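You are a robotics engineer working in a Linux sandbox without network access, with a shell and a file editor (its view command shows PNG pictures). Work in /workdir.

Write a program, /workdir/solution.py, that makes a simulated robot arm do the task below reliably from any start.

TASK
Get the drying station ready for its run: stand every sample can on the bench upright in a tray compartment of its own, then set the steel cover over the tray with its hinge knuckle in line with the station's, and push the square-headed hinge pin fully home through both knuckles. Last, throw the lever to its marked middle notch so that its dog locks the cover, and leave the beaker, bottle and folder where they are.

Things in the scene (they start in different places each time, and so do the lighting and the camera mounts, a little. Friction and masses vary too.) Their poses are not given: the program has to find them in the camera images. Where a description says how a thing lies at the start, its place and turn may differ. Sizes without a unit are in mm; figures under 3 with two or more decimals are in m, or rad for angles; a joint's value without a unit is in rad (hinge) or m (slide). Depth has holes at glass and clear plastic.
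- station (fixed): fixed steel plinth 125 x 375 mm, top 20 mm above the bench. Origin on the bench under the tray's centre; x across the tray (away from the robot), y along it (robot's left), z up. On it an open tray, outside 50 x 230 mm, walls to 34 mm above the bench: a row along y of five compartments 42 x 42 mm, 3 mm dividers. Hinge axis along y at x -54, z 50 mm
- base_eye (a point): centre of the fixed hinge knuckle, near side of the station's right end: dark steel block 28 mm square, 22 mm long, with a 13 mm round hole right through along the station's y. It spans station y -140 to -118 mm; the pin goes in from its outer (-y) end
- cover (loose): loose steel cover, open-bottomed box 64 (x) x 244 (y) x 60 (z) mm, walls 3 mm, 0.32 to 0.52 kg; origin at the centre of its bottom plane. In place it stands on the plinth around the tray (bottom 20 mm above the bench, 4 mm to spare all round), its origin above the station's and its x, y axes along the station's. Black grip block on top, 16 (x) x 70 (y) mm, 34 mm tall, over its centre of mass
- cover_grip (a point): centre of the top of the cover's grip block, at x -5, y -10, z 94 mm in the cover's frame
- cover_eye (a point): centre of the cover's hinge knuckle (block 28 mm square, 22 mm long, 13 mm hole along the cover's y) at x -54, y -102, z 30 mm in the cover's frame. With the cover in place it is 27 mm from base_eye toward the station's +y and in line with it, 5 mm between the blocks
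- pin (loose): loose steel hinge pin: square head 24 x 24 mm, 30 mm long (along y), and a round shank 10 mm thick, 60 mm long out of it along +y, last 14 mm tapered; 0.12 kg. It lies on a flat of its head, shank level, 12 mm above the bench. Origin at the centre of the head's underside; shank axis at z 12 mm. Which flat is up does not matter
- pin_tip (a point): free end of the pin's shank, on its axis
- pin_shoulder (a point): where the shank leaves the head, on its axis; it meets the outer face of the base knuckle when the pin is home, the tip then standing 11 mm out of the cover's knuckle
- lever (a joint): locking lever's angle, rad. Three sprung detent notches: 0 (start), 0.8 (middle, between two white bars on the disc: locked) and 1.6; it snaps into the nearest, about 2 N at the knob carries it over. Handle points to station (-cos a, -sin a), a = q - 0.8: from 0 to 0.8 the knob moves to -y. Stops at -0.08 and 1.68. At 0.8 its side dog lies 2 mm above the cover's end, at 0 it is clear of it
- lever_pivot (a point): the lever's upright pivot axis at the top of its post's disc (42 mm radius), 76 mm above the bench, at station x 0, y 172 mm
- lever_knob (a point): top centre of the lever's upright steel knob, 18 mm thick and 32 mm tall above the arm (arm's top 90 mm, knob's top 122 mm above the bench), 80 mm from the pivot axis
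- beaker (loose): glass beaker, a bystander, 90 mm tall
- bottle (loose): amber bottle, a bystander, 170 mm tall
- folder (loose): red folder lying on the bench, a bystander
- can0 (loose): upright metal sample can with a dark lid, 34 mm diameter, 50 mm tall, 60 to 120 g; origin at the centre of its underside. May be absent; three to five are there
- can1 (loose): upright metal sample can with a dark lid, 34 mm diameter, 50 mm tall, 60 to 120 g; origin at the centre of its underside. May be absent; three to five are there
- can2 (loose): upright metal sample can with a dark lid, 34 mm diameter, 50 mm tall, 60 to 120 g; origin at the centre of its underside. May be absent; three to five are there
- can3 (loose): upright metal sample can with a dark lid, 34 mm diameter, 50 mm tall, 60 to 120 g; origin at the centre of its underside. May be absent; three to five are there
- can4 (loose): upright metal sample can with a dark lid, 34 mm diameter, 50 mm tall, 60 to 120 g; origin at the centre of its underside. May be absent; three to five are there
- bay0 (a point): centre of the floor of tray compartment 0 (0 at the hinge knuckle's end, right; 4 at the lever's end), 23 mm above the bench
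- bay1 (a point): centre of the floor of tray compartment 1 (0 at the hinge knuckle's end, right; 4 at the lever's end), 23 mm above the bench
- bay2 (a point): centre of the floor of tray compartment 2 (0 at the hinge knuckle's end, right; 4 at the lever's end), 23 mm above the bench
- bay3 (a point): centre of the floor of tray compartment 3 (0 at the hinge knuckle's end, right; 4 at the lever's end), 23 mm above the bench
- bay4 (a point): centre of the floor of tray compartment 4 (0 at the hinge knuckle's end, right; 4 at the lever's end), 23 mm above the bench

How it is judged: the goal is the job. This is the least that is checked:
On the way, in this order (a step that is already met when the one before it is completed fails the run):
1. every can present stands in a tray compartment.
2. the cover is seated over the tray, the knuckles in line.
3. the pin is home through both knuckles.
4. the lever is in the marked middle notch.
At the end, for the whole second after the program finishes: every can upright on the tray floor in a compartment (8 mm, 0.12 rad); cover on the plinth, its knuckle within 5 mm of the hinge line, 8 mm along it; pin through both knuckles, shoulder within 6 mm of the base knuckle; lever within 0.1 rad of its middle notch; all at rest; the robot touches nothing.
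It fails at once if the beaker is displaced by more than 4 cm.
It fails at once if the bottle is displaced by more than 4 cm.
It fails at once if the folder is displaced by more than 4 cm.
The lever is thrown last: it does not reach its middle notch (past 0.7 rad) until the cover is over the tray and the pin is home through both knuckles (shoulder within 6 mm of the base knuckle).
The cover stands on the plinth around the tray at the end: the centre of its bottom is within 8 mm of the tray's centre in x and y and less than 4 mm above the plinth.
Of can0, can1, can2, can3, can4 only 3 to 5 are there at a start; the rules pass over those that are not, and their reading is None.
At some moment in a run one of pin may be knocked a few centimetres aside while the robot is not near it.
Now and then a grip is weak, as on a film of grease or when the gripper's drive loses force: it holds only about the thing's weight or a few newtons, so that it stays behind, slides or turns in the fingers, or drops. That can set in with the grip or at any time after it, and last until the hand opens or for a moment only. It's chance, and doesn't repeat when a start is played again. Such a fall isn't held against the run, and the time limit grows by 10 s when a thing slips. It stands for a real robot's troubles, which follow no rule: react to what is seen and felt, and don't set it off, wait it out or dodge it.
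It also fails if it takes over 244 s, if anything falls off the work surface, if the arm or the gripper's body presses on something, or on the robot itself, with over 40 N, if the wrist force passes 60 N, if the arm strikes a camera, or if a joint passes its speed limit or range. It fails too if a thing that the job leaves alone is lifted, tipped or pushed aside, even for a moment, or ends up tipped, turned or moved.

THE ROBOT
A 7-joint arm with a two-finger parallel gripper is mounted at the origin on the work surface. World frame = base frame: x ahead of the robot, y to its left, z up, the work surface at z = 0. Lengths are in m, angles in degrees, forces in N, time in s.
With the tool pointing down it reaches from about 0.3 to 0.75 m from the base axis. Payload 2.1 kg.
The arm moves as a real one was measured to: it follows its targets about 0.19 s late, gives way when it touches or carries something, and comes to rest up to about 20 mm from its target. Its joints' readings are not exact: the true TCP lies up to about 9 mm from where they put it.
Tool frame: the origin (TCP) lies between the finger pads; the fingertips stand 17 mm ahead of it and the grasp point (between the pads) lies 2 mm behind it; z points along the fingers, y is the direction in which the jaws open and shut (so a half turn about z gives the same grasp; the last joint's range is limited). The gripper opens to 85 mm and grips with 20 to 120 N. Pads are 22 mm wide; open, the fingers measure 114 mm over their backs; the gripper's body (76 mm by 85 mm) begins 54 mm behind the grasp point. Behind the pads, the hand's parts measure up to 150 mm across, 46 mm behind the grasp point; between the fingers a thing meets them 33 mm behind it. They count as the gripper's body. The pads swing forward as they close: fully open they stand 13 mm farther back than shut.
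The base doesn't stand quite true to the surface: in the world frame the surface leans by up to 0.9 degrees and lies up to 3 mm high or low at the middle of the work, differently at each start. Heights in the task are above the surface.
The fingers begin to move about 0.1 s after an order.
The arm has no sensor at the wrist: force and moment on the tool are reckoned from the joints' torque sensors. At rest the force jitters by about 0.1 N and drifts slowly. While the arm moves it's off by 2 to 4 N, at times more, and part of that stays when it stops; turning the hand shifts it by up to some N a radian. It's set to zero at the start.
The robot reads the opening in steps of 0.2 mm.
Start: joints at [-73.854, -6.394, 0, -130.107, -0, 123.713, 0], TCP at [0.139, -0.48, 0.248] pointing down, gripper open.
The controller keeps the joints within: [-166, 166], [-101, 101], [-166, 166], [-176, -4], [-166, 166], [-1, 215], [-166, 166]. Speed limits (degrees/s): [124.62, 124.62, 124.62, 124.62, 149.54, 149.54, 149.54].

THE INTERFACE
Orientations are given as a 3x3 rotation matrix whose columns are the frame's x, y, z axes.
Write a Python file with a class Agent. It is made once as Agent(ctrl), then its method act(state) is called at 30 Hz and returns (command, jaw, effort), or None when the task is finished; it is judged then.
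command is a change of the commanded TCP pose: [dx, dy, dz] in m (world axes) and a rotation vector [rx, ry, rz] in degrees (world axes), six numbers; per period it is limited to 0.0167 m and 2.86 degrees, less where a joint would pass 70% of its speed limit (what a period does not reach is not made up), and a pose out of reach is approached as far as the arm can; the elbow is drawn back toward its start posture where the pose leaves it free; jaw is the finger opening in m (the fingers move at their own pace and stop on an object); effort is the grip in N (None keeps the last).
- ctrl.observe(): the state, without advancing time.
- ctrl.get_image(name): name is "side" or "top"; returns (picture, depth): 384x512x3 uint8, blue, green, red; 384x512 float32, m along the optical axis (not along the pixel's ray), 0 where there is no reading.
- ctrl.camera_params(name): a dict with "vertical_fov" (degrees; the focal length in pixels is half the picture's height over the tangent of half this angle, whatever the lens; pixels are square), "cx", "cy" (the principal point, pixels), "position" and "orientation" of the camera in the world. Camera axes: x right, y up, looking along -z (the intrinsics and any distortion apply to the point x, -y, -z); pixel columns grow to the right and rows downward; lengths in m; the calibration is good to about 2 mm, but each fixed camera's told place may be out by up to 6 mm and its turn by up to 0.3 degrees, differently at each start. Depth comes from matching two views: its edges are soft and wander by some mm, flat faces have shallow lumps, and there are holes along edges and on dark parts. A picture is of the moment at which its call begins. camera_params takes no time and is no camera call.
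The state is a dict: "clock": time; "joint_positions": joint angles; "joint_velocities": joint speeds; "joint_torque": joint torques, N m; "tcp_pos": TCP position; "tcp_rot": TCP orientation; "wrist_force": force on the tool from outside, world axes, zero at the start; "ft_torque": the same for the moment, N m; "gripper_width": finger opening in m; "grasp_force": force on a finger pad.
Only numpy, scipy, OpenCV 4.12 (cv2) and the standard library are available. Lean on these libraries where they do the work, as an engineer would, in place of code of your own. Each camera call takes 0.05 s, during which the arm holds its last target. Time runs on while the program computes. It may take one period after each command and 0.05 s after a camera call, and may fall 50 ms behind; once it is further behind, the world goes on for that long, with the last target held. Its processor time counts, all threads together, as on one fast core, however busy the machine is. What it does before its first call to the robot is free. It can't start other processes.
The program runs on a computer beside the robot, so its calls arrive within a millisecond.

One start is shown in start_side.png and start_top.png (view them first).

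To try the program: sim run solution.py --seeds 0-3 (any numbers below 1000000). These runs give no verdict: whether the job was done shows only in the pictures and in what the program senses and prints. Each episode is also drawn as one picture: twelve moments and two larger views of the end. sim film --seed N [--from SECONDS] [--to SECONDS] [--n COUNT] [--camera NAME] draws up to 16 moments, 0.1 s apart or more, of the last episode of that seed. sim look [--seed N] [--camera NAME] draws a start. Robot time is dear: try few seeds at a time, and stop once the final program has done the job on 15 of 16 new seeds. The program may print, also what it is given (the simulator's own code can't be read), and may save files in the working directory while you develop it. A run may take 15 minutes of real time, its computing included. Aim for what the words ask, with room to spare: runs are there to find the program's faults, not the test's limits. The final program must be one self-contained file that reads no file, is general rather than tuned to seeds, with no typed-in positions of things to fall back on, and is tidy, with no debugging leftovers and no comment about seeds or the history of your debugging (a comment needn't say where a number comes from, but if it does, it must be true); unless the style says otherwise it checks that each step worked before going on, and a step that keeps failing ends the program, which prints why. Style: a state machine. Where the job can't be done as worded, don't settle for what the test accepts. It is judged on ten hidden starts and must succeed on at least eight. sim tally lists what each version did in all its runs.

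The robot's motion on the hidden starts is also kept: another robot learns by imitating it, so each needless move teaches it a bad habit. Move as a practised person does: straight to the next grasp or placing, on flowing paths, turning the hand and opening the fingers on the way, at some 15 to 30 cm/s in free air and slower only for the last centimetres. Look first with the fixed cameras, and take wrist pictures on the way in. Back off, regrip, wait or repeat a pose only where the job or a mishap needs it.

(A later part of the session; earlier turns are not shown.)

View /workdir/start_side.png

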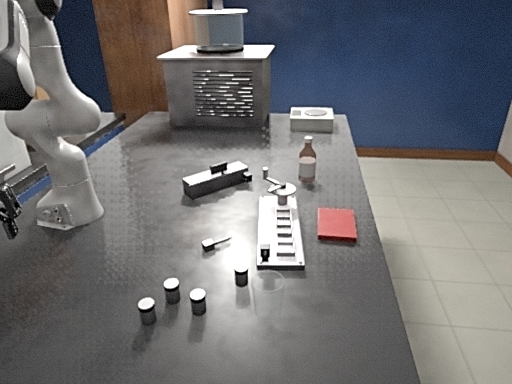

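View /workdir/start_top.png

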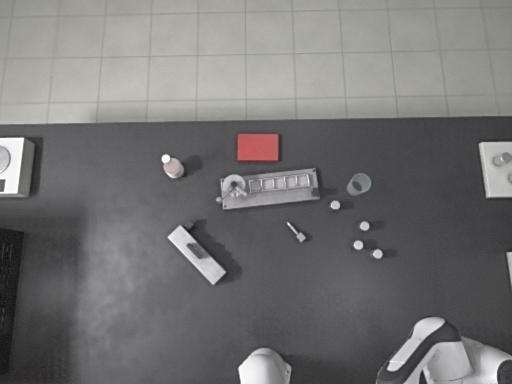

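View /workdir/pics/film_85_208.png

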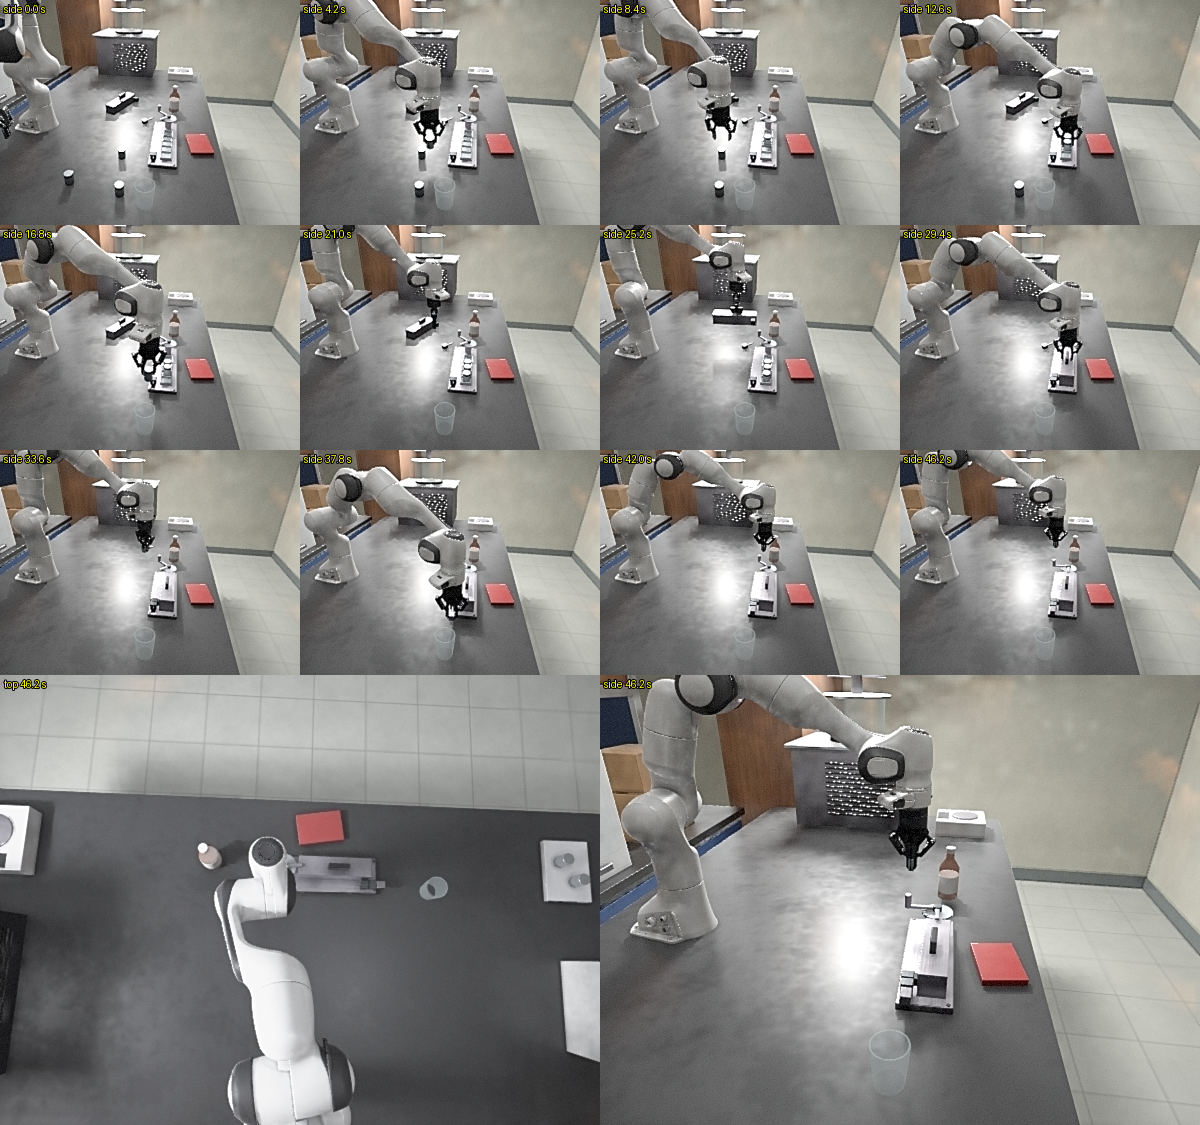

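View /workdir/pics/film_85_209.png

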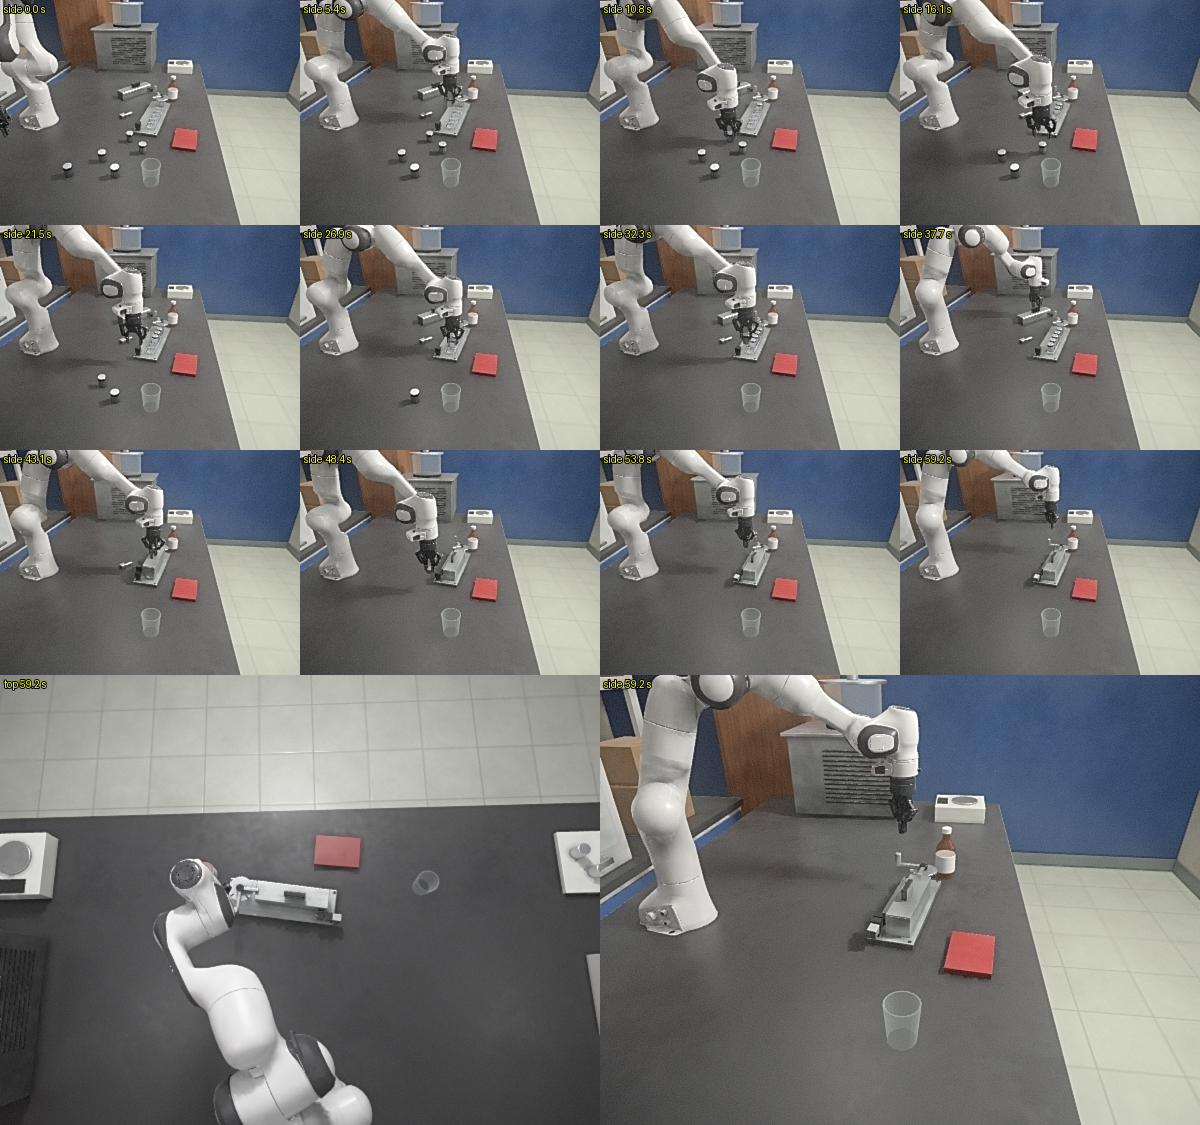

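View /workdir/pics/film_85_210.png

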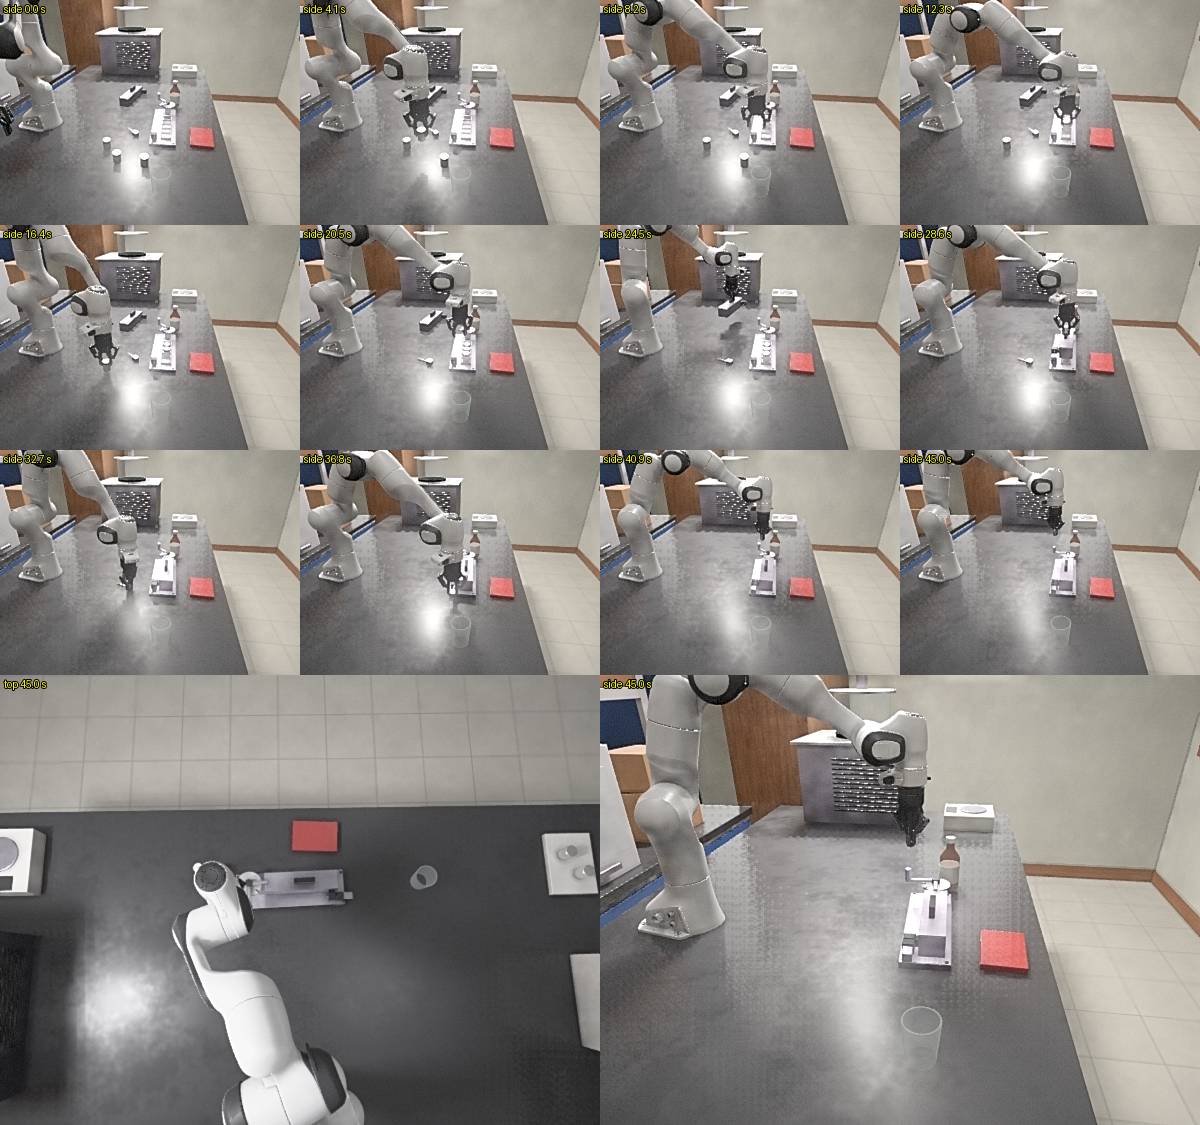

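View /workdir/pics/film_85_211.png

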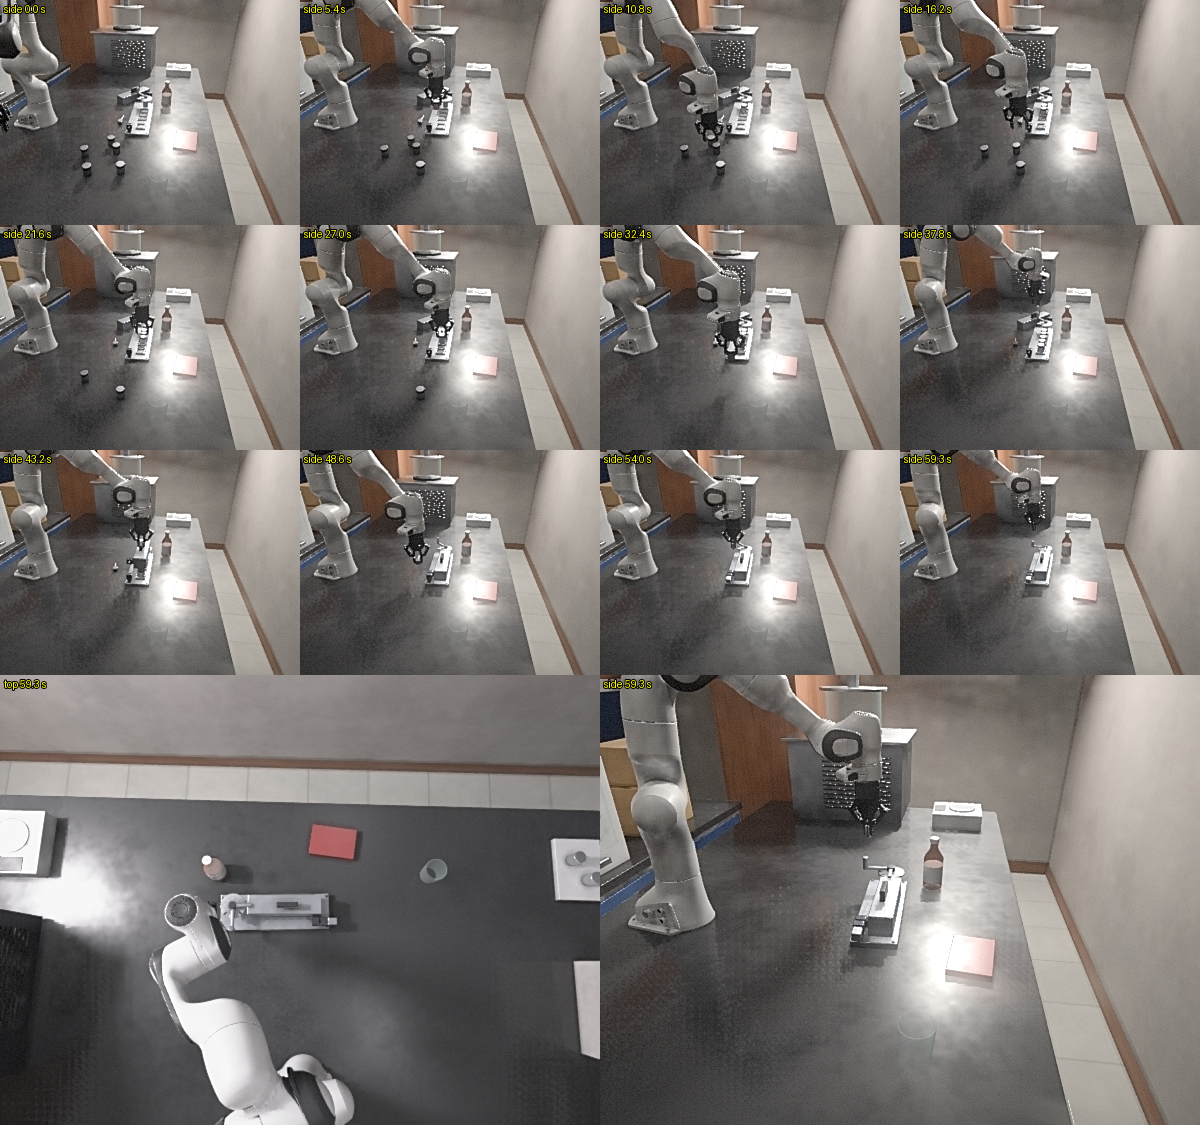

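```bash
cd /workdir && sim run solution.py --seeds 212-215; sim tally | tail -3
```

```text
seed 212: ran (60.1 s)
  peaks (forces smoothed over 0.04 s; joint_speed as a share of its limit): {'wrist_N': 9.17, 'joint_speed': 0.52}
  printed:
    Done at 58.7 s.
seed 213: ran (43.9 s, 0.07 s of it while the program computed)
  peaks (forces smoothed over 0.04 s; joint_speed as a share of its limit): {'wrist_N': 9.35, 'joint_speed': 0.6}
  printed:
    Done at 42.5 s.
seed 214: ran (46.58 s, 0.05 s of it while the program computed)
  peaks (forces smoothed over 0.04 s; joint_speed as a share of its limit): {'wrist_N': 8.09, 'joint_speed': 0.53}
  printed:
    Done at 45.2 s.
seed 215: ran (56.96 s, 0.07 s of it while the program computed)
  peaks (forces smoothed over 0.04 s; joint_speed as a share of its limit): {'wrist_N': 9.7, 'joint_speed': 0.56}
  printed:
    42.6 s, throw_lever: the pin is not home
    Done at 55.6 s.
seed 212 drawn, picture: /workdir/pics/film_89_212.png
seed 213 drawn, picture: /workdir/pics/film_89_213.png
seed 214 drawn, picture: /workdir/pics/film_89_214.png
seed 215 drawn, picture: /workdir/pics/film_89_215.png
4 run
version 9, dev/inj.py: 3 runs, on seeds 13-15; peak wrist force 22 N, highest fall 52 mm, largest shift of a thing to be left alone 0 mm
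version 10, dev/sv.py: 28 runs, on seeds 100-127; peak wrist force 0 N, highest fall 0 mm, largest shift of a thing to be left alone 0 mm
version 11, solution.py as it stands: 16 runs, on seeds 200-215; peak wrist force 10 N, highest fall 1 mm, largest shift of a thing to be left alone 0 mm
```

View /workdir/pics/film_89_212.png

View /workdir/pics/film_89_213.png

View /workdir/pics/film_89_214.png

View /workdir/pics/film_89_215.png

```bash
cd /workdir && sim film --seed 215 --from 39 --to 54 --n 16 --camera top; python3 - <<'E'
import ast,re
s=open('solution.py').read()
t=ast.parse(s)
names=set()
for n in ast.walk(t):
    if isinstance(n,(ast.FunctionDef,ast.ClassDef)): names.add(n.name)
    if isinstance(n,ast.Name) and isinstance(n.ctx,ast.Store): names.add(n.id)
    if isinstance(n,ast.Attribute) and isinstance(n.ctx,ast.Store): names.add(n.attr)
print('used once:',[n for n in names if len(re.findall(r'\b'+n+r'\b',s))<2])
print([l for l in s.splitlines() if re.search(r'seed|debug|open\(|pickle|imwrite|print\(|TODO',l,re.I)])
E
sed -n 340,440p solution.py
```

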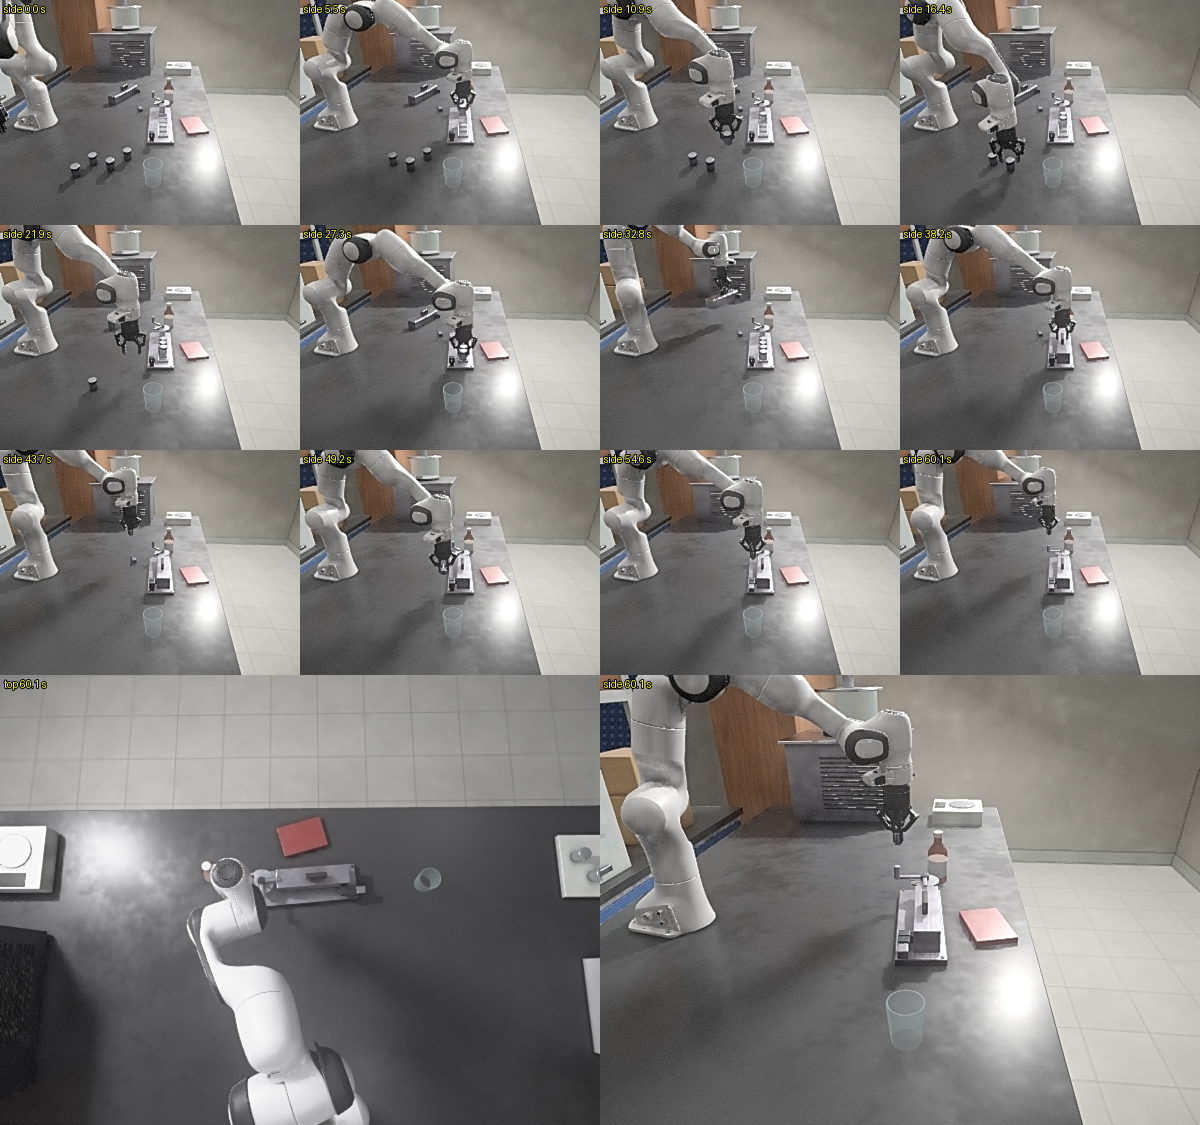

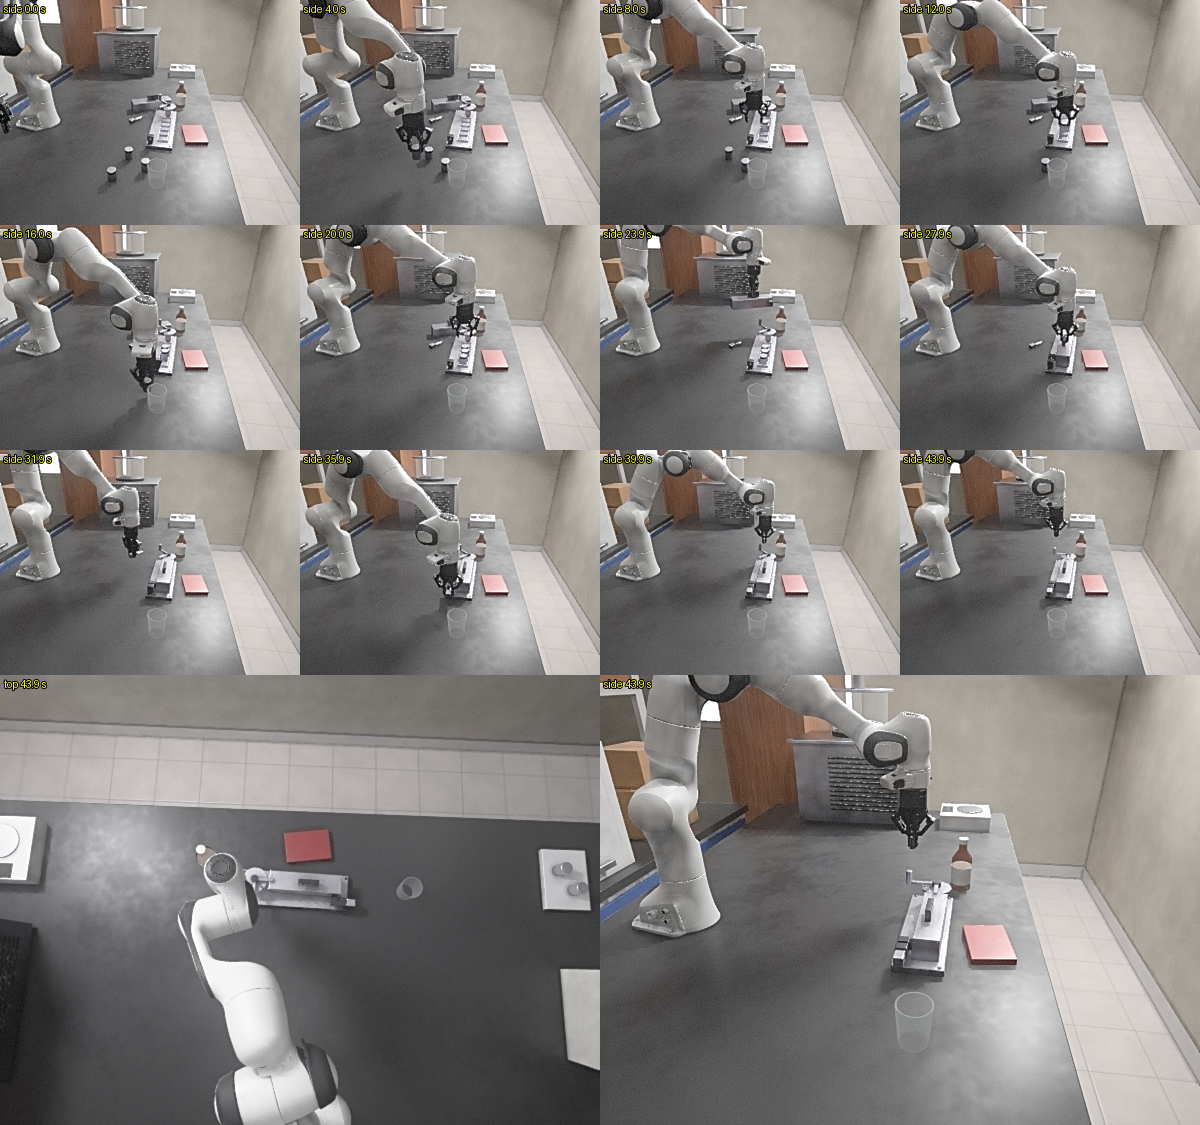

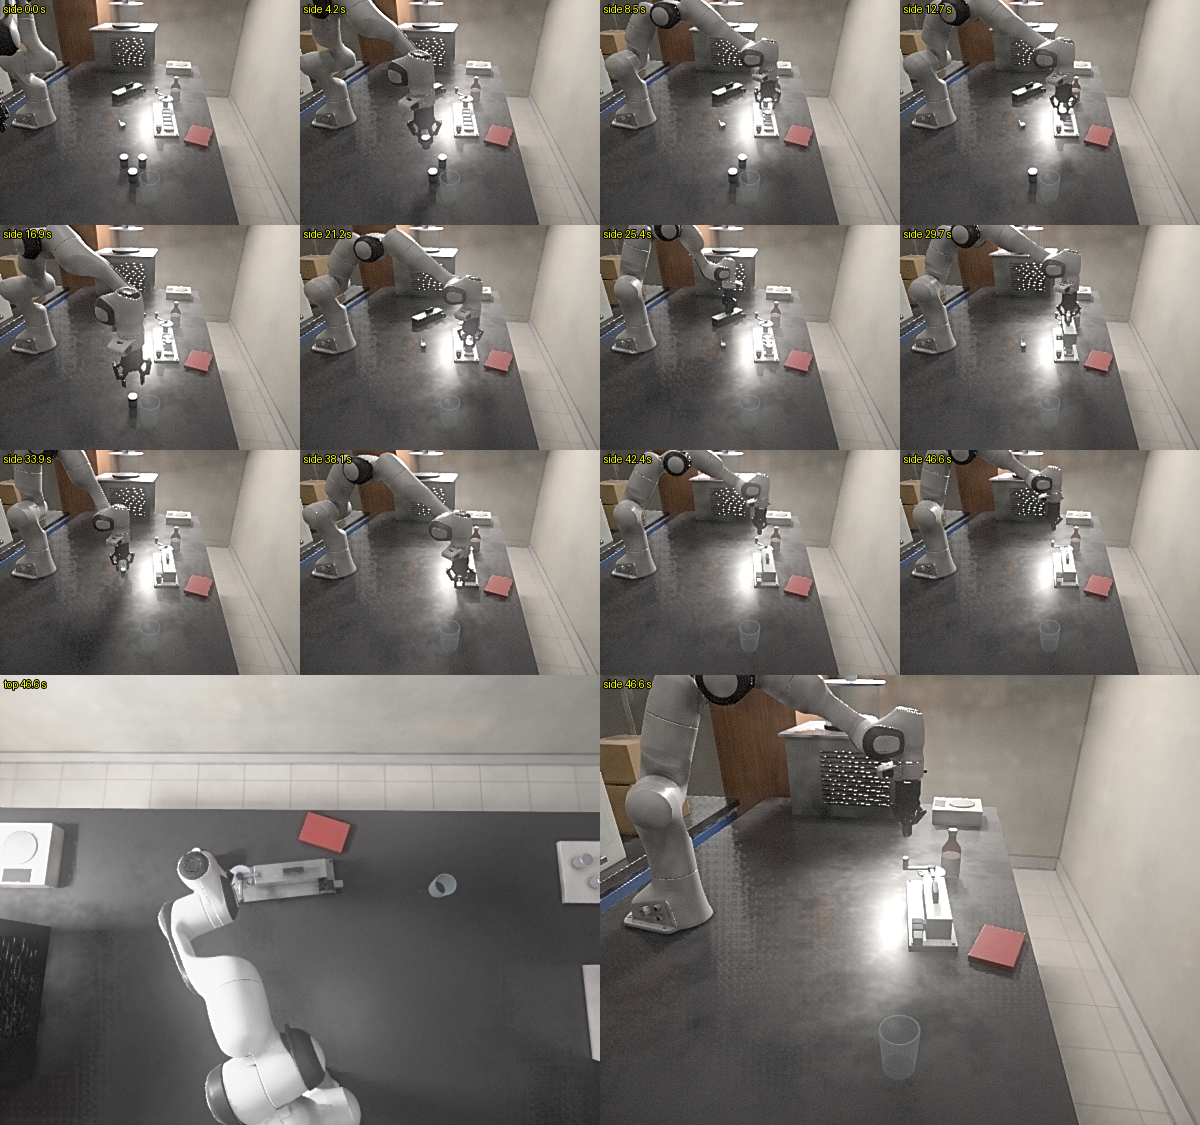

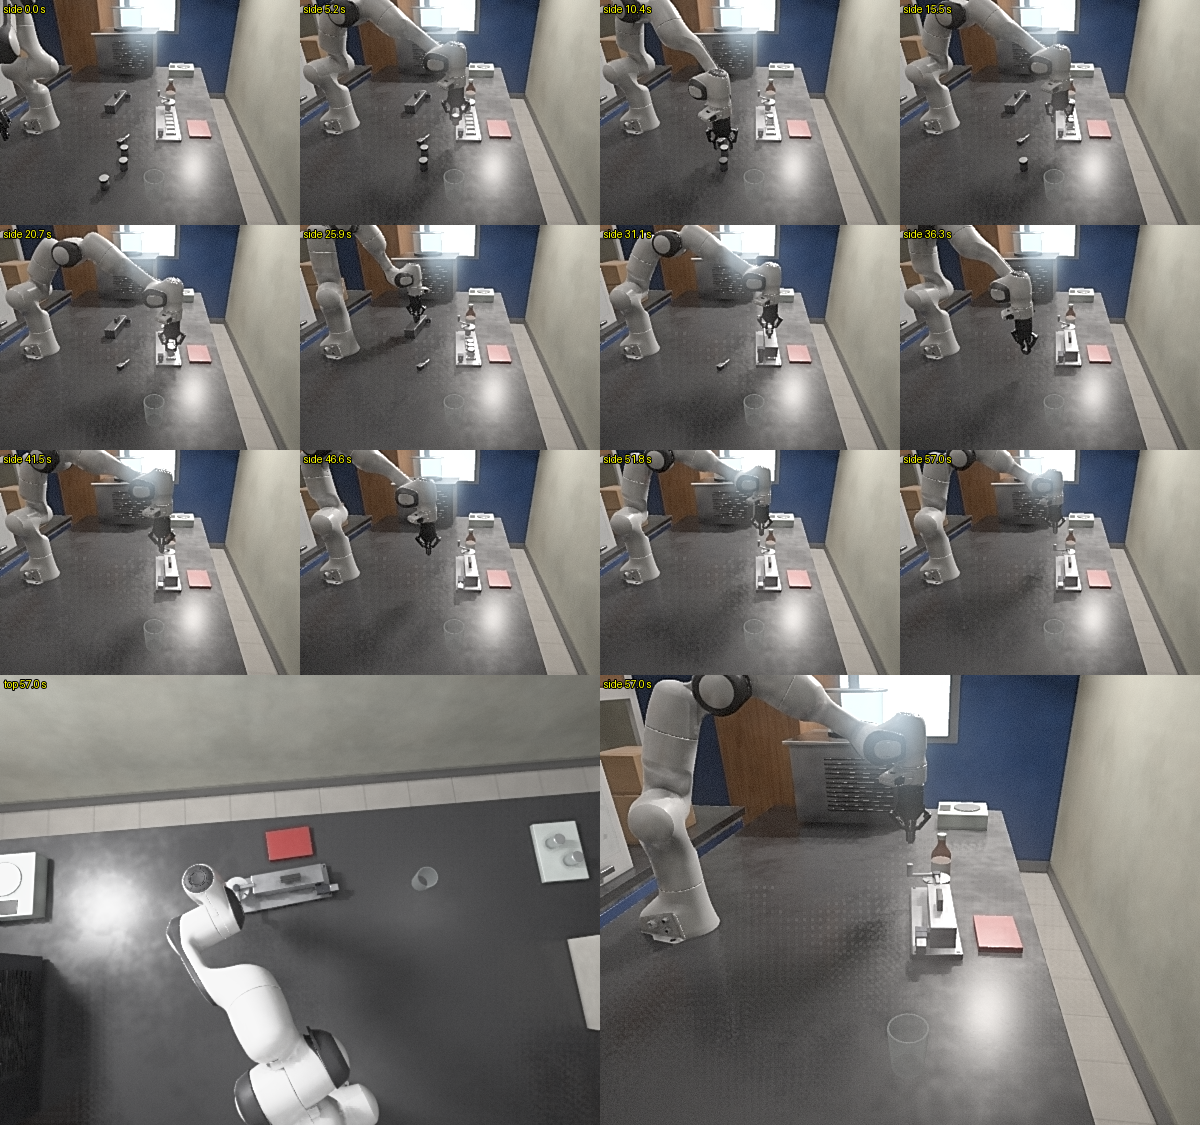

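```text
picture: /workdir/pics/part_2_215.png
used once: ['Agent', 'act']
['                    print(f"{self.state[\'clock\']:.1f} s, {state.__name__}: {mishap}")', '            print(f"Done at {self.state[\'clock\']:.1f} s.")', '            print(f"Stopped: {stop}.")']
        plinth, share, excess_length = view.fit(guess, PLINTH_OUTLINE, (0.016, 0.008, 0.004, 0.004))
        if share < 0.5:
            raise Mishap("the station's outline is unclear")
        return plinth @ pose(*-PLINTH_CENTRE), (excess_length + 0.0004) / (2 * PLINTH_HALF[1])

    def find_vessels(self, view):
        """The beaker and the bottle: their glass leaves large holes in the depth."""
        camera, p = view.camera, view.points
        arm = morph(p[..., 2] > 0.2, cv2.MORPH_DILATE, 15)
        holes = morph(morph(np.isnan(view.depth), cv2.MORPH_CLOSE, 3), cv2.MORPH_OPEN, 5) & ~arm
        vessels = []
        for part in blobs(work_area(p) & ~arm & (abs(p[..., 2] - 0.165) < 0.02), 12)[:1]:
            vessels.append(Cylinder(p[part][:, :2].mean(axis=0), 0.036, 0.17))
        for part in blobs(morph(holes, cv2.MORPH_CLOSE, 9), 120):
            box, width, _ = bounding_box(camera.on_level(camera.rays[part], 0.045)[:, :2])
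            centre = box[:3, 3]
            if work_area(centre) and width > 0.045 and not any(near(centre, v.centre, 0.06) for v in vessels):
                vessels.append(Cylinder(centre[:2], width / 2 + 0.003, 0.09))
        return vessels

    def missing_cans(self):
        return self.can_count - len(self.cans) - len(self.filled)

    def bay(self, index):
        return self.station @ pose(0, BAY_Y[index], TRAY_FLOOR)

    def pin_home(self):
        return self.station @ pose(HINGE_X, KNUCKLE_FACE - PIN_SHOULDER, HINGE_Z - PIN_AXIS)

    def seat(self):
        return self.station @ pose(z=PLINTH_TOP)

    def loose(self, view):
        """Mask of the pixels that may show a can, the cover or the pin, and their height over what is below."""
        p = view.points
        s = cv2.transform(p, np.linalg.inv(self.station)[:3])
        shade = (p[..., 2] > 0.18).astype(np.uint8)
        for vessel in self.vessels:
            hull = view.camera.project(np.vstack([disc(vessel.centre, vessel.radius - 0.006, z) for z in (0, vessel.height)]))
            cv2.fillConvexPoly(shade, cv2.convexHull(hull.round().astype(np.int32)), 1)
        mask = work_area(p) & ~morph(shade, cv2.MORPH_DILATE, 7)
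        mask &= ~near(s, (0, PIVOT_Y), 0.052) & ~(within(s, -0.1, 0, 0.118, 0.25) & (p[..., 2] > 0.03))
        mask &= ~within(s, HINGE_X - 0.021, HINGE_X + 0.021, KNUCKLE_FACE - 0.007, KNUCKLE_FACE + 0.03)
        if self.folder:
            box, width, length = self.folder
            f = cv2.transform(p, np.linalg.inv(box)[:3])
            mask &= ~((abs(f[..., :2]) < [width / 2 + 0.012, length / 2 + 0.012]).all(axis=-1) & (p[..., 2] < 0.03))
        return mask, p[..., 2] - self.support(s, margin=0.007)

    @staticmethod
    def support(s, margin=0.0):
        """Height of the station's top at points in its frame."""
        x, y = abs(s[..., 0] - PLINTH_CENTRE[0]), abs(s[..., 1] - PLINTH_CENTRE[1])
        height = PLINTH_TOP * ((x < PLINTH_HALF[0] + margin) & (y < PLINTH_HALF[1] + margin))
        return np.where((abs(s[..., 0]) < 0.025 + margin) & (abs(s[..., 1]) < 0.115 + margin), TRAY_RIM, height)

    def find_loose(self, view):
        mask, rise = self.loose(view)
        self.pin_out = self.find_pin_on_hinge(view) if self.cover_state(view, 0.02) == "seated" else None
        self.seated = self.pin_out is not None or self.cover_state(view) == "seated"
        self.cover = self.seat() if self.seated else self.find_cover(view, mask)
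        if self.cover is not None and not self.cover_on_station():
            self.filled = {i for i in range(5) if self.bay_state(view, i) == "can"}
        self.cans = []
        if self.pin_out is not None:
            self.pin = self.pin_home() @ pose(y=-self.pin_out)
            return
        self.cans = self.find_standing_cans(view, mask, rise)
        self.can_count = max(self.can_count, len(self.cans) + len(self.filled))
        self.pin = self.find_pin(view, mask, rise)
        if self.pin is not None:
            mask = mask & ~within(cv2.transform(view.points, np.linalg.inv(self.pin)[:3]), -0.02, 0.02, -0.023, 0.08)
        self.cans += self.find_lying_cans(view, mask, rise)[:self.missing_cans()]

    def find_cover(self, view, mask):
        p = view.points
        high = mask & (p[..., 2] > 0.045)
        for part in blobs(morph(morph(high, cv2.MORPH_CLOSE, 5), cv2.MORPH_OPEN, 13), 500):
            top = p[morph(part, cv2.MORPH_ERODE, 5) & high]
            centre = np.median(top, axis=0)
            design = np.c_[top[:, :2] - centre[:2], np.ones(len(top))]
            plane = least_squares(lambda c: design @ c - top[:, 2], [0, 0, centre[2]], loss="cauchy", f_scale=0.002).x
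            if abs(plane[2] - COVER_HEIGHT) < 0.006 and np.hypot(*plane[:2]) < 0.15:
                plane = np.array([0, 0, COVER_HEIGHT])
            frame = pose(*centre[:2], plane[2], 0, -np.arctan(plane[0]), np.arctan(plane[1]))
            face = local(frame, p[part & high])
            box, _, length = bounding_box(face[abs(face[:, 2]) < 0.008, :2])
            if length < 0.2:
                continue
            cover, share, _ = view.fit(frame @ box @ pose(z=-COVER_HEIGHT), COVER_OUTLINE, (0.014, 0.007, 0.004, 0.003))
            marks = np.vstack([patch(-0.009, 0.009, -0.007, 0.007, 0.014, 0.003) + COVER_EYE,
                               patch(-0.004, 0.004, -0.032, 0.032, 0, 0.005) + COVER_GRIP])

            def agreement(T):
                expected = transform(T, marks)
                return np.nansum(np.exp(-((view.surface(expected) - expected)[:, 2] / 0.015) ** 2))

            cover = max((cover, cover @ pose(yaw=np.pi)), key=agreement)
            if share > 0.4 and view.excess(transform(cover, marks[-30:])) > -0.022:
                return cover
        return None
```

View /workdir/pics/part_2_215.png

```bash
cd /workdir && sim film --seed 212 --from 38.5 --to 48 --n 16 --camera side; sim film --seed 215 --from 42.5 --to 56 --n 2 --camera top
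```

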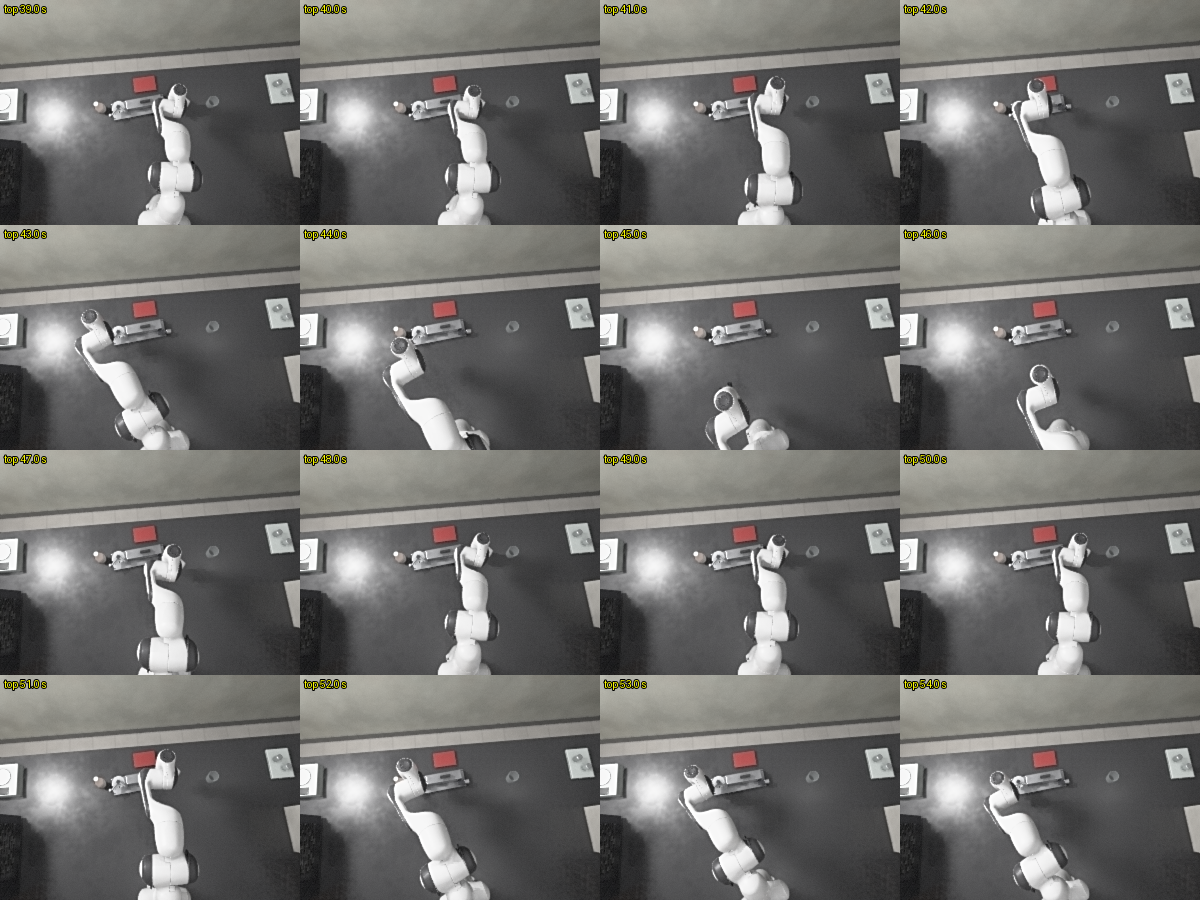

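```text
picture: /workdir/pics/part_3_212.png
picture: /workdir/pics/part_4_215.png
```

View /workdir/pics/part_3_212.png

```bash
cd /workdir && python3 - <<'E'
import cv2,numpy as np,glob
c={200:(362,914),201:(384,897),202:(341,928),203:(328,921),204:(373,909),205:(343,938),206:(374,933),207:(366,885),208:(380,884),209:(337,917),210:(348,896),211:(332,921),212:(360,889),213:(351,903),214:(338,884),215:(334,887)}
t=[]
for s,(x,y) in c.items():
    im=cv2.imread(glob.glob(f'pics/film_*_{s}.png')[0])[y-20:y+15,x-35:x+12]
    im=cv2.resize(cv2.normalize(im,None,0,255,cv2.NORM_MINMAX),(300,224),interpolation=cv2.INTER_CUBIC)
    cv2.putText(im,str(s),(230,20),0,.6,(0,255,255),1); t.append(im)
cv2.imwrite('pics/hinges.png',np.vstack([np.hstack(t[i:i+4]) for i in range(0,16,4)]))
E
```

View /workdir/pics/hinges.png

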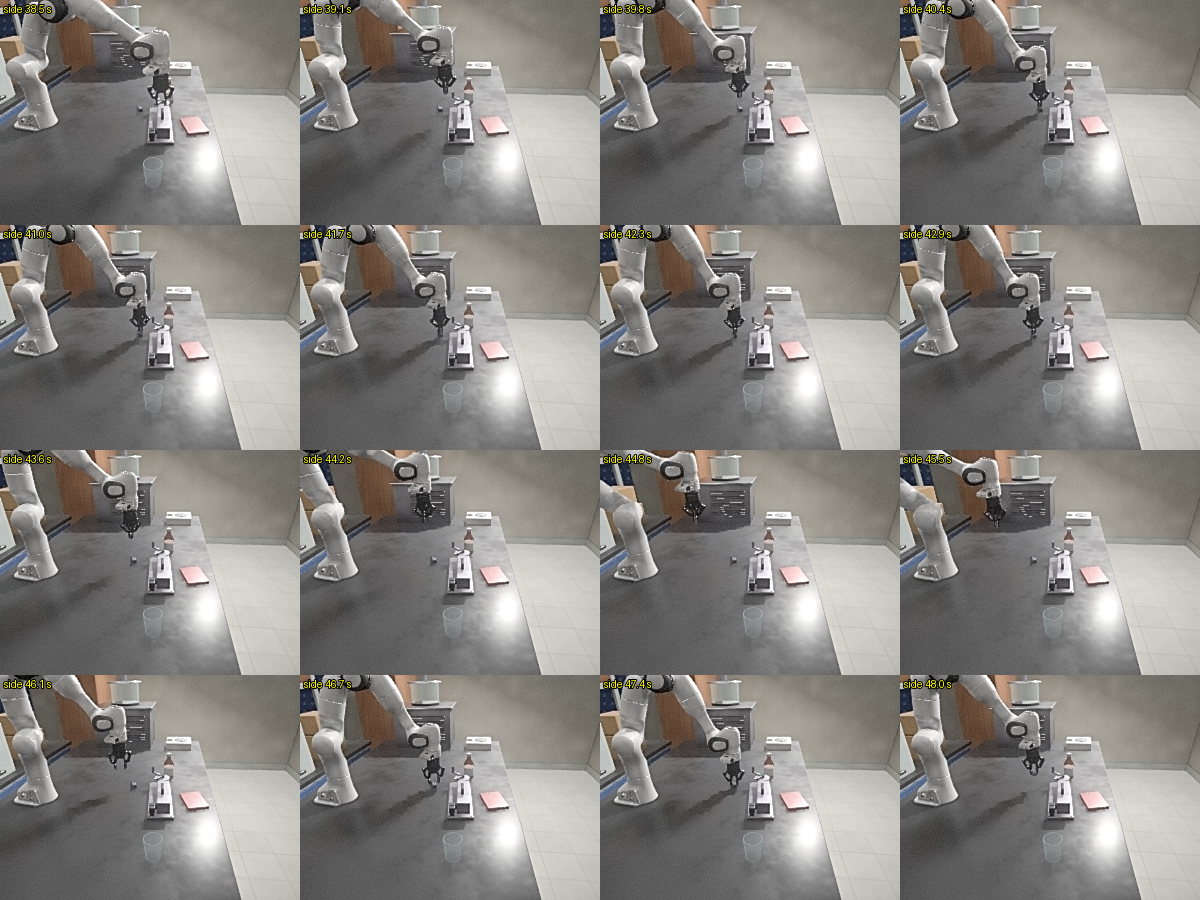

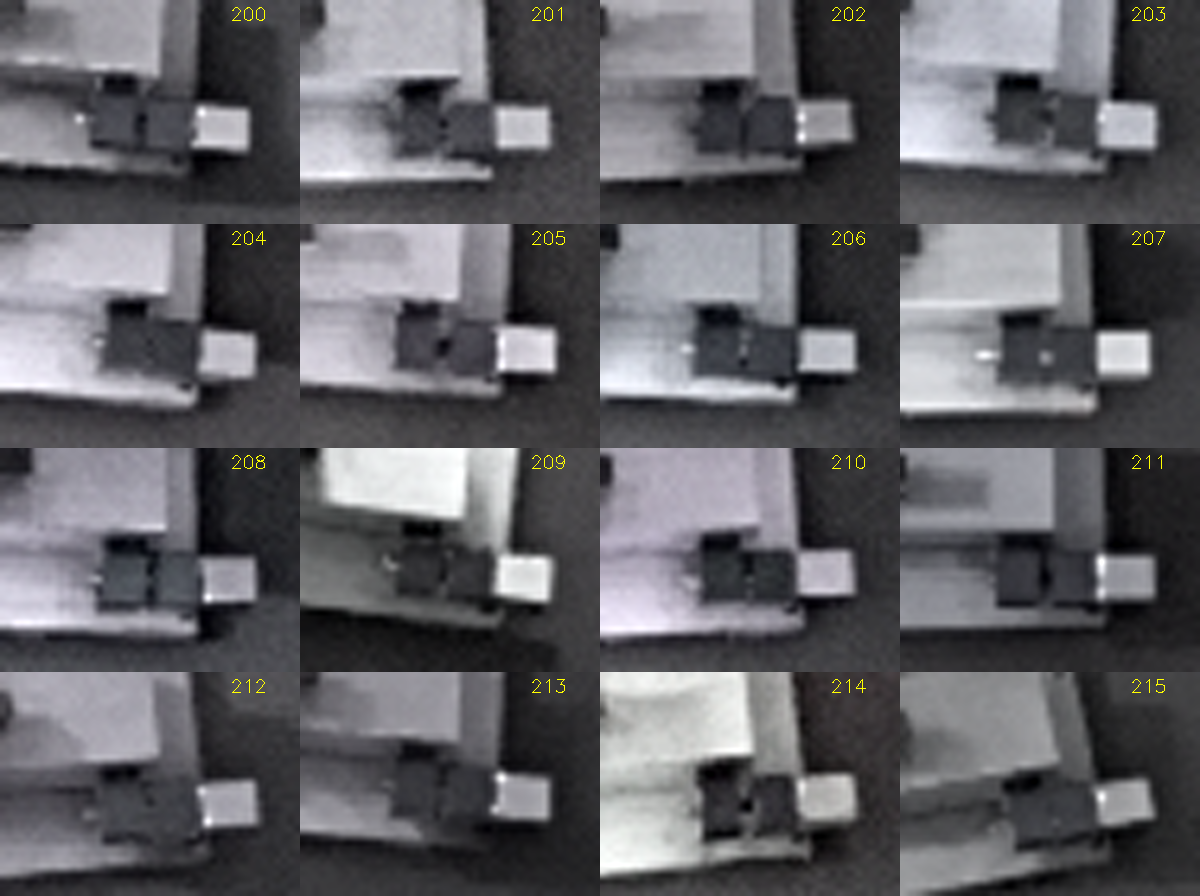

